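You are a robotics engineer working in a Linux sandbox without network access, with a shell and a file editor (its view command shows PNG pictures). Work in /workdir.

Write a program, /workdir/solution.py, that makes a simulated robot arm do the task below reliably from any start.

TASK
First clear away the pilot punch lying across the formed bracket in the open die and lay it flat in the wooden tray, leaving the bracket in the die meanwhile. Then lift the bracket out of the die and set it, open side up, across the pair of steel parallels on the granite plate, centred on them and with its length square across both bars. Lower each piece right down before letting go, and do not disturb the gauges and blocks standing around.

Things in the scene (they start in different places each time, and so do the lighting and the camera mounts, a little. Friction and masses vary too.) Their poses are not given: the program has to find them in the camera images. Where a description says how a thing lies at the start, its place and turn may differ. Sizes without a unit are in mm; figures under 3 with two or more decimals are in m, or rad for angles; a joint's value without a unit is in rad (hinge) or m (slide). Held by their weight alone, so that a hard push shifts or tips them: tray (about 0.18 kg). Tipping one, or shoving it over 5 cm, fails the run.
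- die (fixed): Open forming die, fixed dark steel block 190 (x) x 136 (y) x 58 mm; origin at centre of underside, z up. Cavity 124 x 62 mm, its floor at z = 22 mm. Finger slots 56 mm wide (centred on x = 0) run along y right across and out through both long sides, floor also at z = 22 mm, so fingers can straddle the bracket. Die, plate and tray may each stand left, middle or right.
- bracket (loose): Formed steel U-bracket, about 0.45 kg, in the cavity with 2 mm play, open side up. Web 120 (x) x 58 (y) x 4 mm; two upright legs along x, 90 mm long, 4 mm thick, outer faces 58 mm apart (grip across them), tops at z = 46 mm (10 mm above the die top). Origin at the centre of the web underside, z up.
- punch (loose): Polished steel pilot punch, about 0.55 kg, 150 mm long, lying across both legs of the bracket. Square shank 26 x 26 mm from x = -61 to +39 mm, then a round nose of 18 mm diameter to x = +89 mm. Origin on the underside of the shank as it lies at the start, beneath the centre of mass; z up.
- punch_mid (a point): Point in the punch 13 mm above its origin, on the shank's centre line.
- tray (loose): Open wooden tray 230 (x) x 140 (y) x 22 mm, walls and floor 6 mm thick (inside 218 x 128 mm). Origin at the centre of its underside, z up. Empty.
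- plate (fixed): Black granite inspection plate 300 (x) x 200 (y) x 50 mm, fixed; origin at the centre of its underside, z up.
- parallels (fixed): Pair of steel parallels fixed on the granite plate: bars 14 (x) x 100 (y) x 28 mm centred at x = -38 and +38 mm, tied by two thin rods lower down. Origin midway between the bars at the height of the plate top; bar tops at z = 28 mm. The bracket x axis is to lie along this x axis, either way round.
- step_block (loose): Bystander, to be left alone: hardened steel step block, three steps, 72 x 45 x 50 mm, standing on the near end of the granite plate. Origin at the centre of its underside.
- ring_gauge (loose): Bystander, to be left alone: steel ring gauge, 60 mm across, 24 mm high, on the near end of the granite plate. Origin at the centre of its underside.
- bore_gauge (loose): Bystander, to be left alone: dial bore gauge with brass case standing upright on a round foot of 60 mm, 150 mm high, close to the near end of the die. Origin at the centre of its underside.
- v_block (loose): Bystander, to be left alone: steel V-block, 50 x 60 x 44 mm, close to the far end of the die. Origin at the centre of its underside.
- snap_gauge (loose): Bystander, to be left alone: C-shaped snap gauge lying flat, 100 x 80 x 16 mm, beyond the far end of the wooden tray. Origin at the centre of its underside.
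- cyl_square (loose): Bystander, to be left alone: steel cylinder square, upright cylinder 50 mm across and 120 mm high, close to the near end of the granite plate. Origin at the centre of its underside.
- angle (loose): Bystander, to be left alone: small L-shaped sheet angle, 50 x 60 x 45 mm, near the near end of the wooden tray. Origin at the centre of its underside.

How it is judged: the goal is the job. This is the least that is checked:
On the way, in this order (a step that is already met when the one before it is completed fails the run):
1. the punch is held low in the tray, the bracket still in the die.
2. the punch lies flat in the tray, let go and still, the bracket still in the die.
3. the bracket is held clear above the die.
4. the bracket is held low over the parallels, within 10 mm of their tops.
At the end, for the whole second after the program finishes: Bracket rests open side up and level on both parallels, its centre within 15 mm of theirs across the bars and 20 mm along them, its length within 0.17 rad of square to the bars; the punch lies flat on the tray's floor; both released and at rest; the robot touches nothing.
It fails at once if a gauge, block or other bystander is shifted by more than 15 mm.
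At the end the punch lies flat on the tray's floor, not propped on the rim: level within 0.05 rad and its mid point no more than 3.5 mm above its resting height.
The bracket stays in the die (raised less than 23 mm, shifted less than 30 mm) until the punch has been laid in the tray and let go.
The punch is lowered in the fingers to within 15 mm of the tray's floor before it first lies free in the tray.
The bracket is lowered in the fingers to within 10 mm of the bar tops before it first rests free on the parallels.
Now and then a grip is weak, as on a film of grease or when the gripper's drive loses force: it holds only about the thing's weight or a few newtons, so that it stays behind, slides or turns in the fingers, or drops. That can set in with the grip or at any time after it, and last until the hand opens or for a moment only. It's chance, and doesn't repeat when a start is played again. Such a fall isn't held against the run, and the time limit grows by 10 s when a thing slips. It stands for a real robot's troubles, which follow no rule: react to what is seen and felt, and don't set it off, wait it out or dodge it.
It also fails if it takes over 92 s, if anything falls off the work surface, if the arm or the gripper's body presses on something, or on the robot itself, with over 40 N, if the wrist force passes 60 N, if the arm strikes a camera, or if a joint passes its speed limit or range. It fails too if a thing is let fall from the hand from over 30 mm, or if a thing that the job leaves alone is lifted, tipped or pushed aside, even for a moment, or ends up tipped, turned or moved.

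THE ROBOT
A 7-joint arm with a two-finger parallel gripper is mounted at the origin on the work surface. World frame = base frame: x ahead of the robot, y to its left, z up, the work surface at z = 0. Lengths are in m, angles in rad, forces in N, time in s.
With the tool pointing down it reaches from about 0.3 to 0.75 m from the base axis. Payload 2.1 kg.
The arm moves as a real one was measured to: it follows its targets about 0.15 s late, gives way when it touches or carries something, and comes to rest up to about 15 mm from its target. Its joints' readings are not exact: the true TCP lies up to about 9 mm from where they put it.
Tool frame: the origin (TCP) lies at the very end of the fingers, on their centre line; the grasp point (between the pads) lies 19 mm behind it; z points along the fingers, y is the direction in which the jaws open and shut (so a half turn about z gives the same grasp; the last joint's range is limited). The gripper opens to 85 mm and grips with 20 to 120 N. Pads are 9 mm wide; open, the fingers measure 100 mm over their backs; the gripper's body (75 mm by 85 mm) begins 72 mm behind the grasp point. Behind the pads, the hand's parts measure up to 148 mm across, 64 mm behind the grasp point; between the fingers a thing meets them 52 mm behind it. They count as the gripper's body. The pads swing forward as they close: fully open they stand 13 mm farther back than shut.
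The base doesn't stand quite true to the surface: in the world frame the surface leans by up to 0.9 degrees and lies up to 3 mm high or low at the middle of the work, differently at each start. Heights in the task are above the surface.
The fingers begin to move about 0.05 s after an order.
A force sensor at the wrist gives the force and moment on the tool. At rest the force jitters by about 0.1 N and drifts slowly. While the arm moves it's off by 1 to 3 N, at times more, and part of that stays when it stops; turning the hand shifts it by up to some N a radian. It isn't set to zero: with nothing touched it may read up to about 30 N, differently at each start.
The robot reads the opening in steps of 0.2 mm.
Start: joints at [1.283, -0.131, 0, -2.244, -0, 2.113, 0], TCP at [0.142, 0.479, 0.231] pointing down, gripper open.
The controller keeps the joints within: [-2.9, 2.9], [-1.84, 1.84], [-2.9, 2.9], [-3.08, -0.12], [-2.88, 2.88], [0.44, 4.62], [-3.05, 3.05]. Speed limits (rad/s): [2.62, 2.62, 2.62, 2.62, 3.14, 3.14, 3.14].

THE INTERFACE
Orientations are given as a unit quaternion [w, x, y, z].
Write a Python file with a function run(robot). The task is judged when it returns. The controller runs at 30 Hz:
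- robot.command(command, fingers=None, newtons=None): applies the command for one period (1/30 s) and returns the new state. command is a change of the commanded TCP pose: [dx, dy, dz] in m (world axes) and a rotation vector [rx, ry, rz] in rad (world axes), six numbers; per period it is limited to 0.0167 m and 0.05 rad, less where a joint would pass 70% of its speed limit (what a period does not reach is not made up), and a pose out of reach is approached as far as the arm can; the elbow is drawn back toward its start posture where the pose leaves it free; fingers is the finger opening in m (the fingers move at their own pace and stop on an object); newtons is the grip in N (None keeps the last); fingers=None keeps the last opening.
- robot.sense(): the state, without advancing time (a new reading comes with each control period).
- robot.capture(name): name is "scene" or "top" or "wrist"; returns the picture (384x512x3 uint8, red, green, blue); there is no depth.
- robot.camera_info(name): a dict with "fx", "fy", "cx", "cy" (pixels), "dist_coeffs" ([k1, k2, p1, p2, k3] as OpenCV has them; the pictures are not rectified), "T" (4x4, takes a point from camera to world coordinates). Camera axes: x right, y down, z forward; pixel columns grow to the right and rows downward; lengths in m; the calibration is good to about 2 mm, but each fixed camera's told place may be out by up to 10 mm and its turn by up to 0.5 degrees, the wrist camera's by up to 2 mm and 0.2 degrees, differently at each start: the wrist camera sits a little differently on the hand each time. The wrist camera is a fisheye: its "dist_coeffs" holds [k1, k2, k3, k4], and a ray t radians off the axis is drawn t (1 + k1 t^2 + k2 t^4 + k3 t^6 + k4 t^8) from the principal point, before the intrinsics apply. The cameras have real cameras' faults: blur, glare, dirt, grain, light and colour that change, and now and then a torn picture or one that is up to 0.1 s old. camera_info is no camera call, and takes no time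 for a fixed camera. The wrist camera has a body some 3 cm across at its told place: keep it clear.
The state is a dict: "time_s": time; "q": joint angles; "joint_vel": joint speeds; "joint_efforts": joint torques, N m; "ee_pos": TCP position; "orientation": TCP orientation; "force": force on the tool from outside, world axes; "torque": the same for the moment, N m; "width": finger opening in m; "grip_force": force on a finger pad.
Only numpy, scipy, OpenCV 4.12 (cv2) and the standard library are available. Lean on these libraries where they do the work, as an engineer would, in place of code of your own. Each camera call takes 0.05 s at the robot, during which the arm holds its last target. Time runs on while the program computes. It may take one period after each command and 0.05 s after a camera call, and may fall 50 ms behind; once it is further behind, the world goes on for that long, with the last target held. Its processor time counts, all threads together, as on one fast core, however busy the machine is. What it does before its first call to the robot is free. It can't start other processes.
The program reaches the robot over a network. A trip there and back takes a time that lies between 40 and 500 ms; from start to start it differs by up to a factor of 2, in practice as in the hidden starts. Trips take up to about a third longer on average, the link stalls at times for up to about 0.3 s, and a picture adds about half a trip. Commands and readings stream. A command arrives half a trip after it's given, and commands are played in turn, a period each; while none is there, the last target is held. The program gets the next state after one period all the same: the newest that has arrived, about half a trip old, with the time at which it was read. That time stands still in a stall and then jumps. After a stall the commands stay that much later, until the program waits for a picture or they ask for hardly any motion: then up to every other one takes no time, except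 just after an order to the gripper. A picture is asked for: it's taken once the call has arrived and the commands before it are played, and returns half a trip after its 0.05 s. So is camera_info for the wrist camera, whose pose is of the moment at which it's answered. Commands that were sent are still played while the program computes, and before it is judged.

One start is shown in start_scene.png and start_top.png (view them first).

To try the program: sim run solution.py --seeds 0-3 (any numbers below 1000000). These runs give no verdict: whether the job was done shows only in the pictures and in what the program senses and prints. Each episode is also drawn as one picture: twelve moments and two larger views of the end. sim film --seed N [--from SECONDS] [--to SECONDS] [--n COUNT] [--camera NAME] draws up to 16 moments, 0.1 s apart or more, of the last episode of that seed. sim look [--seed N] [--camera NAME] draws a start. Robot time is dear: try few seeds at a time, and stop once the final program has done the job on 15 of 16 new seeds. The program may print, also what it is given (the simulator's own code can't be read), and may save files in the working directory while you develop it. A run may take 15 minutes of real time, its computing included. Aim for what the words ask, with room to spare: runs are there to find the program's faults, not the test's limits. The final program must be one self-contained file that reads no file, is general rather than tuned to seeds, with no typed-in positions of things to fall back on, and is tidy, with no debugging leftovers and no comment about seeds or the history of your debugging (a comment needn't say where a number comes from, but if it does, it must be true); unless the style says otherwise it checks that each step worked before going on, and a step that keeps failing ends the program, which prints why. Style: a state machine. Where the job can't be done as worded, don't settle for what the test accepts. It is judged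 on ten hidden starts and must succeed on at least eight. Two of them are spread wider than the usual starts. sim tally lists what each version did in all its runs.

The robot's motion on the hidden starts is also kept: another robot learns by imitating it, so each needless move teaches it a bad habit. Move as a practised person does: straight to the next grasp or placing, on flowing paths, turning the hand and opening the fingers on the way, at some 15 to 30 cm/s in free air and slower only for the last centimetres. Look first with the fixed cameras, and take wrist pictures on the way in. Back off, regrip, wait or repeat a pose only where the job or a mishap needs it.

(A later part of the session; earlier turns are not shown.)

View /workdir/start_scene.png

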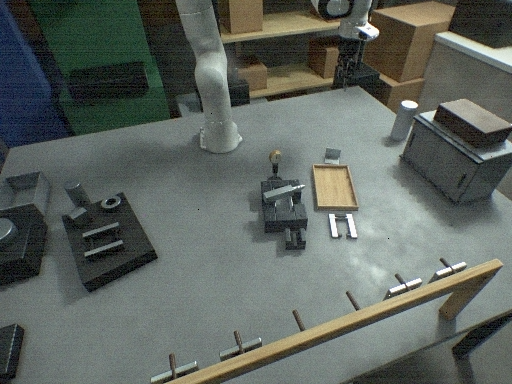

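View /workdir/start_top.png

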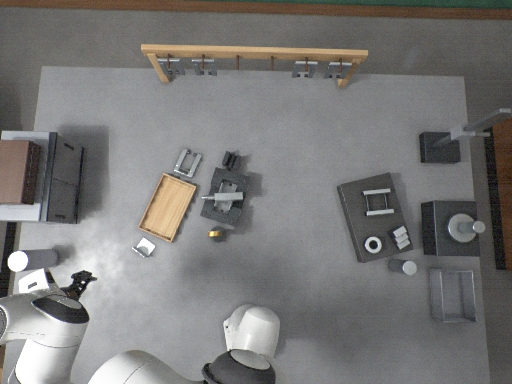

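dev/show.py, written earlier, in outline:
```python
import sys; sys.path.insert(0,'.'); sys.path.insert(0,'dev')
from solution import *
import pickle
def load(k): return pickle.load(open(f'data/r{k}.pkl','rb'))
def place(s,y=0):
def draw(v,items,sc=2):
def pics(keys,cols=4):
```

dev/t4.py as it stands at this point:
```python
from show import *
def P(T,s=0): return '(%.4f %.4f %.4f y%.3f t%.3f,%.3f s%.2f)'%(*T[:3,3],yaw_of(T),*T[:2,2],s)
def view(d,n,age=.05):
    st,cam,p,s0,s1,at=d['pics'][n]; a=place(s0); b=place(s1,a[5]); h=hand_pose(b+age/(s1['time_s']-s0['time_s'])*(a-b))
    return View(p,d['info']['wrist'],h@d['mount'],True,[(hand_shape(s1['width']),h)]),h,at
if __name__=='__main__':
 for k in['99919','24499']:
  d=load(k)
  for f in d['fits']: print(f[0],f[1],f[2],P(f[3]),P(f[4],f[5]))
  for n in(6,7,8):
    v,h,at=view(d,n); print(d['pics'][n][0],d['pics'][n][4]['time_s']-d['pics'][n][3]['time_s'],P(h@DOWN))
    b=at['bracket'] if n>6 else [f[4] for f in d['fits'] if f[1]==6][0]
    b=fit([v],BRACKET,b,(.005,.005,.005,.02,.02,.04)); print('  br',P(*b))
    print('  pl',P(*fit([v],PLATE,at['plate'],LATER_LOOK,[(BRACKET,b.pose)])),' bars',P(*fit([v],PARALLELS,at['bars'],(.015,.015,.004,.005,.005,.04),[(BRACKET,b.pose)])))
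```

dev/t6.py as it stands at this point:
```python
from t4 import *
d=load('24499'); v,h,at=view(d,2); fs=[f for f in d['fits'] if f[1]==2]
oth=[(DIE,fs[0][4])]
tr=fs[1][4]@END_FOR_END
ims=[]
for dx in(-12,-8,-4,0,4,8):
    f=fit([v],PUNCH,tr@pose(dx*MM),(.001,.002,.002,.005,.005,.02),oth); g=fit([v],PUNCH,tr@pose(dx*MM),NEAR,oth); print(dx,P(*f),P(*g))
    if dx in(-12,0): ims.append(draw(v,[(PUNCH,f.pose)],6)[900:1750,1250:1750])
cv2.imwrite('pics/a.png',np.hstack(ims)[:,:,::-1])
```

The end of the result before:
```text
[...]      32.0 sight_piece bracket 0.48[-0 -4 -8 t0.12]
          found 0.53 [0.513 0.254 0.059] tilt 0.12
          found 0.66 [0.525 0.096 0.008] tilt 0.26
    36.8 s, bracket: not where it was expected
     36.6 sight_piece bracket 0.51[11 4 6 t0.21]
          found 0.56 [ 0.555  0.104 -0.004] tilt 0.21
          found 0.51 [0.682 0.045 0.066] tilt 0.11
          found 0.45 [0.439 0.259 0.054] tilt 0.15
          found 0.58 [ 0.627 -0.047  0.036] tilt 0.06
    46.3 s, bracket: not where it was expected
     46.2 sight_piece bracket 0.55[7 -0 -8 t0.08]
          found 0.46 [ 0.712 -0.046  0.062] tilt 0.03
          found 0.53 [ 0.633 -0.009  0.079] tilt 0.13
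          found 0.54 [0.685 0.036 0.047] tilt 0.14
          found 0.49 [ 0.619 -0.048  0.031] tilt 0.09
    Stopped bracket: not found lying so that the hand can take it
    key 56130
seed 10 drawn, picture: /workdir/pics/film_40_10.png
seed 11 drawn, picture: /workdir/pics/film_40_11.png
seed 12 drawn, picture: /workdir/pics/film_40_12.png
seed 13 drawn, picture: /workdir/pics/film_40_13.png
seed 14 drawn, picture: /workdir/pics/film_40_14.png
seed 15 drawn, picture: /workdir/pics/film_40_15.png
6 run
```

```bash
cd /workdir; cat > dev/t10.py <<'E'
from show import *
ims=[]
for k in sys.argv[1:]:
    d=load(k); got={}
    for n,(st,cam,p,s0,s1,at) in enumerate(d['pics']):
        if st=='search':
            f=[f for f in d['fits'] if f[1]==n and f[5]>1.5][0]
            if f[2] in got or (f[2]=='punch' and k!='42995'): continue
            got[f[2]]=1
            im=draw(View(p,d['info']['wrist'],f[6],True),[(SH[f[2]],f[4])])[30:630,212:812].copy(); cv2.putText(im,f'{k} {n}',(5,20),0,.6,(255,255,0),2); ims.append(im)
while len(ims)%3: ims.append(ims[0]*0)
cv2.imwrite('pics/a.png',np.vstack([np.hstack(ims[r:r+3]) for r in range(0,len(ims),3)])[:,:,::-1])
E
python3 dev/t10.py 90275 68883 47804 42995 14020 56130
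```

View /workdir/pics/a.png

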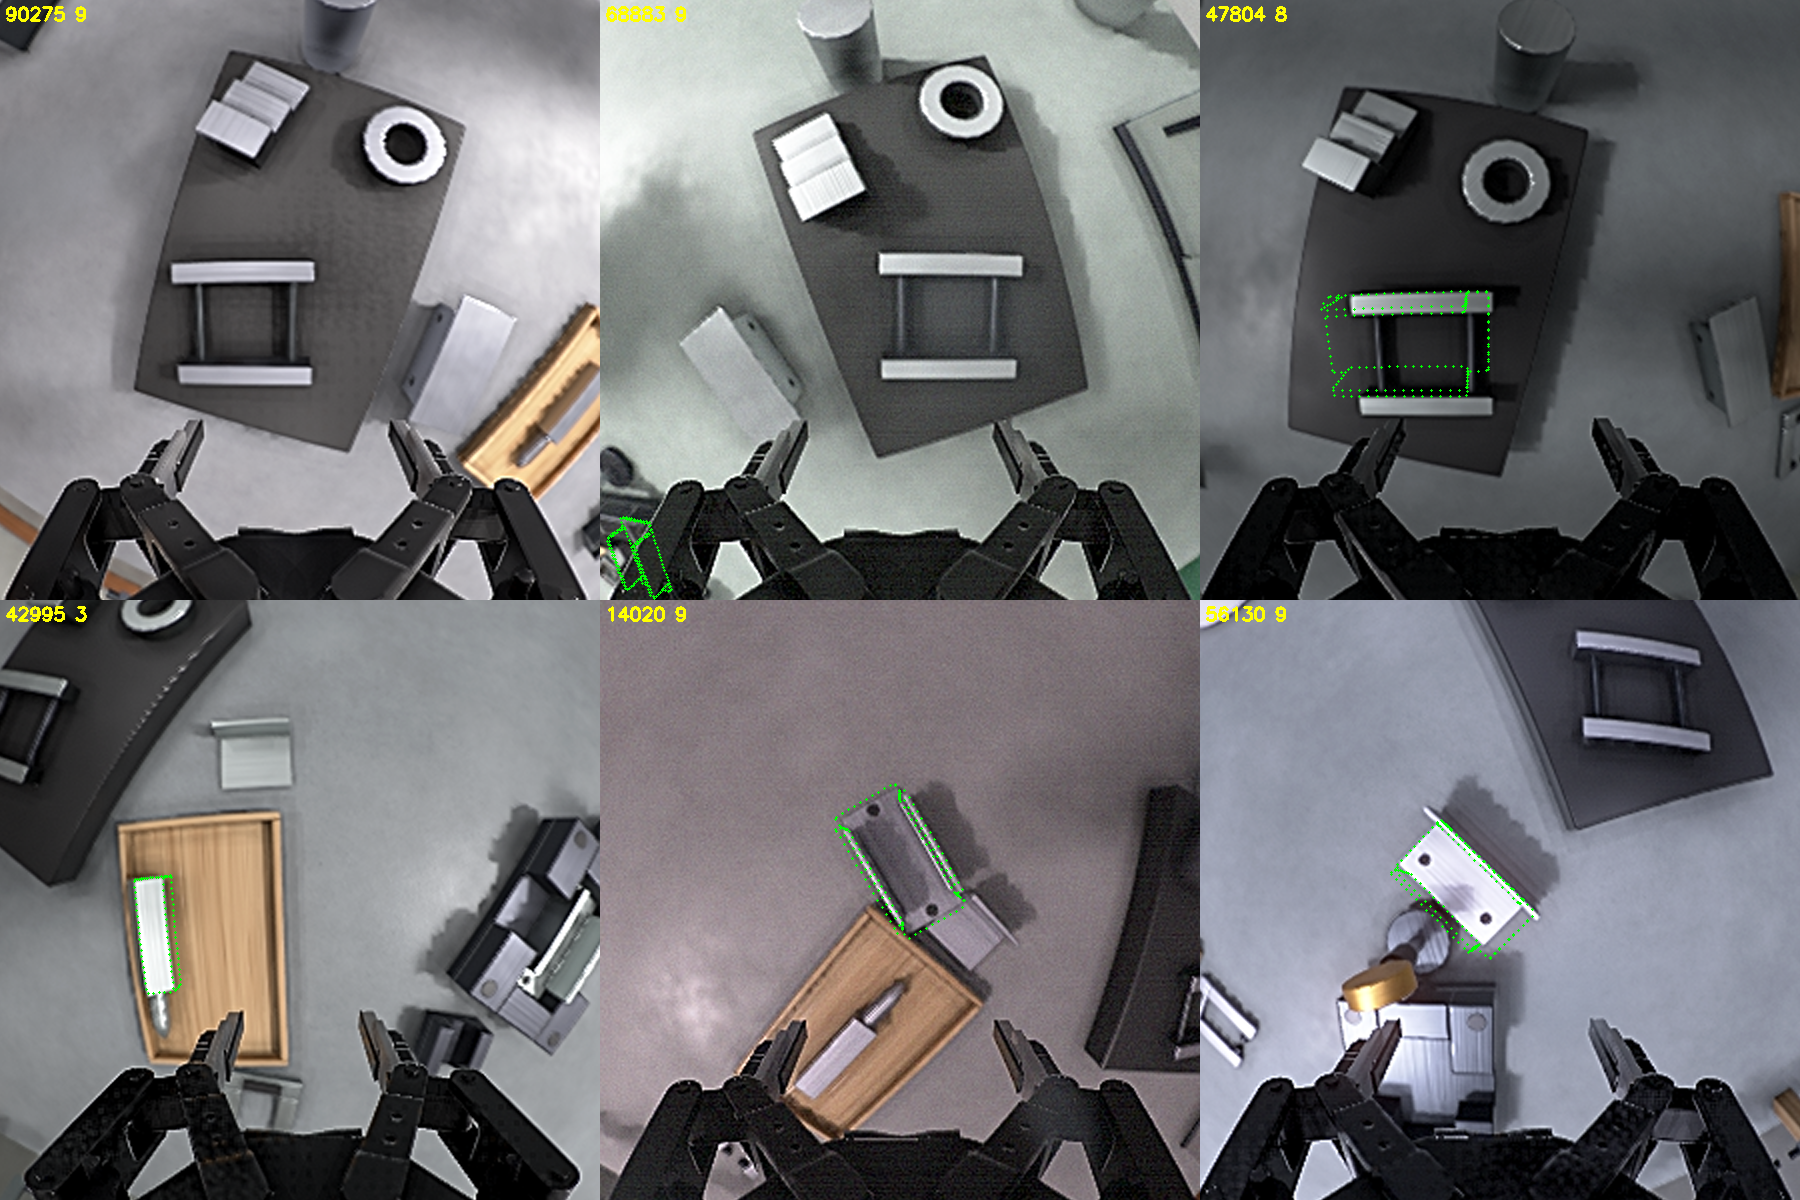

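```bash
cd /workdir; cat > dev/t11.py <<'E'
from t4 import *
ims=[]
for k in['99300','95915','45173','46197']:
    d=load(k); n=len(d['pics'])-1; row=[]
    for n in (n,n-1):
      v,h,at=view(d,n); b=fit([v],BRACKET,at['bracket'],LET_GO)
      X,Y=np.meshgrid(np.arange(-70,70,.2),np.arange(-20,20,.2))
      o=cv2.remap(v.picture,v.project(apply(b.pose,np.stack([X,Y,0*X+4],-1)*MM)).astype(np.float32),None,cv2.INTER_CUBIC)
      for x in(-60,-55,-50,-45,45,50,55,60): cv2.line(o,((x+70)*5,0),((x+70)*5,60),(255,0,0))
      for y in(-5,5): cv2.line(o,(300,(y+20)*5),(400,(y+20)*5),(255,0,0))
      row.append(o)
    ims.append(np.hstack(row))
cv2.imwrite('pics/a.png',np.vstack(ims)[:,:,::-1])
E
python3 dev/t11.py; python3 dev/show.py l 42995 8.6 11.2 3;  python3 dev/show.py l 14020 32.0 33.2 2
```

View /workdir/pics/a.png

```text
8.64 descend  [ 0.611 -0.102  0.126] v0.17 [  1.  -2.  41. -12.   2.  -2.] [ 1.  2. -0.] [ 1.6 11.5  5. ] w54.1 g0
8.74 descend  [ 0.611 -0.101  0.105] v0.22 [  1.  -2.  39. -10.   5.   0.] [ 1.  2. -0.] [0.  9.6 4. ] w54.1 g0
8.84 descend  [ 0.611 -0.1    0.082] v0.22 [ 2. -2. 32. -9.  7.  1.] [ 1.  2. -0.] [-0.6 10.4  2.5] w54.1 g0
8.94 descend  [ 0.611 -0.1    0.063] v0.18 [ 2. -1. 26. -8.  8.  1.] [ 0.  2. -0.] [-1.5 11.2  0.8] w54.1 g0
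9.04 descend  [ 0.611 -0.099  0.047] v0.15 [ 2. -1. 20. -8.  7. -0.] [ 0.  2. -0.] [ 0.5 10.9  2. ] w54.1 g0
9.14 descend  [ 0.611 -0.099  0.035] v0.11 [ 1. -1. 15. -7.  5. -0.] [ 0.  2. -0.] [-0.2  9.7  2.6] w54.1 g0
9.24 descend  [ 0.61  -0.099  0.026] v0.08 [ 1. -1. 10. -6.  4. -1.] [-0.  2. -0.] [ 0.  11.2  1.9] w54.1 g0
9.34 descend  [ 0.61  -0.099  0.02 ] v0.05 [ 0. -1.  6. -5.  2. -1.] [-0.  2. -0.] [-0.7 10.5  2. ] w54.1 g0
9.44 descend  [ 0.611 -0.099  0.02 ] v0.01 [ 1. -1.  6. -3. -2. -1.] [-1.  2. -0.] [-1.1 10.6  8.9] w54.1 g4
9.54 descend  [ 0.611 -0.099  0.019] v0.00 [ 1. -1.  6. -1. -3. -3.] [-1.  3. -0.] [-3.1 10.5 12.6] w54.1 g5
9.64 close    [ 0.611 -0.099  0.019] v0.00 [ 0.  0. -2.  2. -0. -1.] [-1.  3. -0.] [-3.  10.7 13.1] w54.1 g5
9.74 close    [ 0.613 -0.102  0.022] v0.03 [ 2. -3.  0.  2. -7. -4.] [-1.  3. -0.] [0.8 6.4 8.9] w40.6 g3
9.84 close    [ 0.613 -0.102  0.023] v0.02 [  3.  -3.   2.   3. -10.  -5.] [-1.  3. -0.] [-2.9 11.2 14.1] w30.5 g54
9.94 close    [ 0.614 -0.1    0.023] v0.01 [  3.  -1.   2.   6. -11.  -3.] [-1.  3. -0.] [-0.3  8.7  8.9] w30.3 g52
10.04 close    [ 0.614 -0.1    0.023] v0.00 [  3.  -1.   2.   7. -11.  -4.] [-1.  3. -0.] [-0.2  8.8  8.8] w30.3 g52
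10.13 close    [ 0.614 -0.1    0.023] v0.00 [  3.  -1.   2.   8. -11.  -4.] [-1.  3. -0.] [0.  8.7 8.6] w30.3 g52
10.24 close    [ 0.614 -0.1    0.023] v0.00 [  3.  -1.   2.  10. -11.  -5.] [-1.  3. -0.] [0.2 8.6 8.8] w30.3 g52
10.33 close    [ 0.614 -0.1    0.023] v0.00 [  3.  -1.   2.  11. -12.  -6.] [-1.  3. -0.] [-0.2  8.3  8.5] w30.3 g52
10.44 close    [ 0.614 -0.1    0.023] v0.00 [  3.  -1.   2.  12. -12.  -7.] [-1.  3. -0.] [0.1 8.2 8.8] w30.3 g52
10.54 close    [ 0.614 -0.1    0.023] v0.00 [  3.  -1.   2.  14. -12.  -7.] [-1.  3. -0.] [-0.2  8.   8.8] w30.3 g52
10.64 close    [ 0.614 -0.1    0.023] v0.00 [  3.  -1.   2.  14. -12.  -7.] [-1.  3. -0.] [0.1 7.9 8.5] w30.3 g52
10.74 close    [ 0.614 -0.1    0.023] v0.00 [  3.  -1.   2.  15. -12.  -6.] [-1.  3. -0.] [0.2 7.9 8.4] w30.3 g52
10.84 close    [ 0.614 -0.1    0.023] v0.00 [  3.  -1.   2.  15. -12.  -5.] [-1.  3. -0.] [0.5 8.  8.2] w30.3 g52
10.88 close    [ 0.614 -0.1    0.023] v0.00 [  3.  -1.   2.  15. -12.  -4.] [-1.  3. -0.] [0.3 8.  8.3] w30.3 g52
11.03 close    [ 0.614 -0.1    0.023] v0.00 [  3.  -1.   2.  16. -12.  -3.] [-1.  3. -0.] [0.5 7.9 8.3] w30.3 g52
11.14 search   [ 0.614 -0.1    0.023] v0.00 [  3.  -1.   2.  16. -12.  -3.] [-1.  3. -0.] [0.6 8.3 8.2] w30.3 g52
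32.06 lower    [0.425 0.464 0.166] v0.08 [-3.  2.  1. 22.  7.  9.] [-0. -0.  0.] [ 2.1  2.7 -6.2] w54.9 g65
32.13 lower    [0.425 0.463 0.162] v0.04 [-5. -0.  3. 17. 10.  9.] [ 1. -0. -0.] [ 2.8  1.8 -6.4] w54.9 g65
32.20 lower    [0.425 0.462 0.161] v0.02 [-8. -2. 10. 16. 11.  9.] [ 1. -0.  0.] [ 2.8  1.9 -4.8] w54.9 g65
32.26 lower    [0.426 0.462 0.16 ] v0.03 [-11.  -4.  17.  13.  12.  10.] [ 2. -0.  0.] [ 2.1  1.5 -4.5] w54.9 g65
32.33 lower    [0.427 0.461 0.156] v0.06 [-13.  -7.  22.   9.  11.  10.] [ 3. -0.  1.] [ 2.4  2.8 -3.5] w54.9 g65
32.39 lower    [0.429 0.462 0.151] v0.11 [-14.  -8.  27.   6.  10.   9.] [ 3. -0.  1.] [ 1.9  3.6 -2.9] w54.9 g65
32.47 lower    [0.433 0.463 0.142] v0.15 [-11.  -7.  25.   4.   8.   6.] [3. 0. 1.] [ 1.3  2.6 -3.4] w54.9 g65
32.53 lower    [0.437 0.464 0.132] v0.17 [-7. -5. 22.  2.  7.  4.] [4. 0. 1.] [ 2.   2.8 -4.2] w54.9 g65
32.60 lower    [0.441 0.466 0.121] v0.17 [-3. -4. 16.  1.  8.  2.] [4. 1. 1.] [ 3.6  2.6 -5.1] w54.9 g65
32.67 lower    [0.443 0.468 0.111] v0.15 [-1. -2.  9.  0.  9.  0.] [4. 1. 1.] [ 2.4  2.9 -5.4] w54.9 g65
32.73 lower    [0.445 0.47  0.109] v0.07 [ 1.  0. 10.  2.  6.  0.] [4. 1. 1.] [ 4.   5.5 -3.4] w54.9 g65
32.80 lower    [0.446 0.471 0.108] v0.03 [ 2.  1. 12.  3.  3. -0.] [4. 1. 1.] [-2.7 -3.8 25.1] w54.9 g68
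32.86 lower    [0.446 0.471 0.108] v0.00 [ 2.  2. 15.  3.  0. -0.] [3. 1. 1.] [ 1.2 -0.2  9.3] w54.9 g66
32.92 lower    [0.446 0.471 0.108] v0.00 [ 2.  2. 17.  1. -1. -0.] [3. 0. 1.] [ 1.1 -0.6 11.8] w54.9 g66
32.99 lower    [0.446 0.472 0.108] v0.00 [ 2.  2. 20. -0. -2.  0.] [2. 0. 1.] [ 0.6 -0.8 14.6] w54.9 g67
33.07 carry    [0.446 0.472 0.108] v0.00 [ 2.  2.  4. -1. -4.  1.] [ 2. -0.  1.] [ 0.1 -1.1 17.5] w54.9 g67
33.13 carry    [0.446 0.472 0.108] v0.01 [ 2.  2.  1. -2. -5.  1.] [ 2. -0.  1.] [ 0.3  0.1 11.7] w54.9 g66
33.20 carry    [0.447 0.472 0.108] v0.00 [ 2.  2. -4. -2. -7.  2.] [ 2. -0.  1.] [1.3 1.6 4.9] w54.9 g66
```

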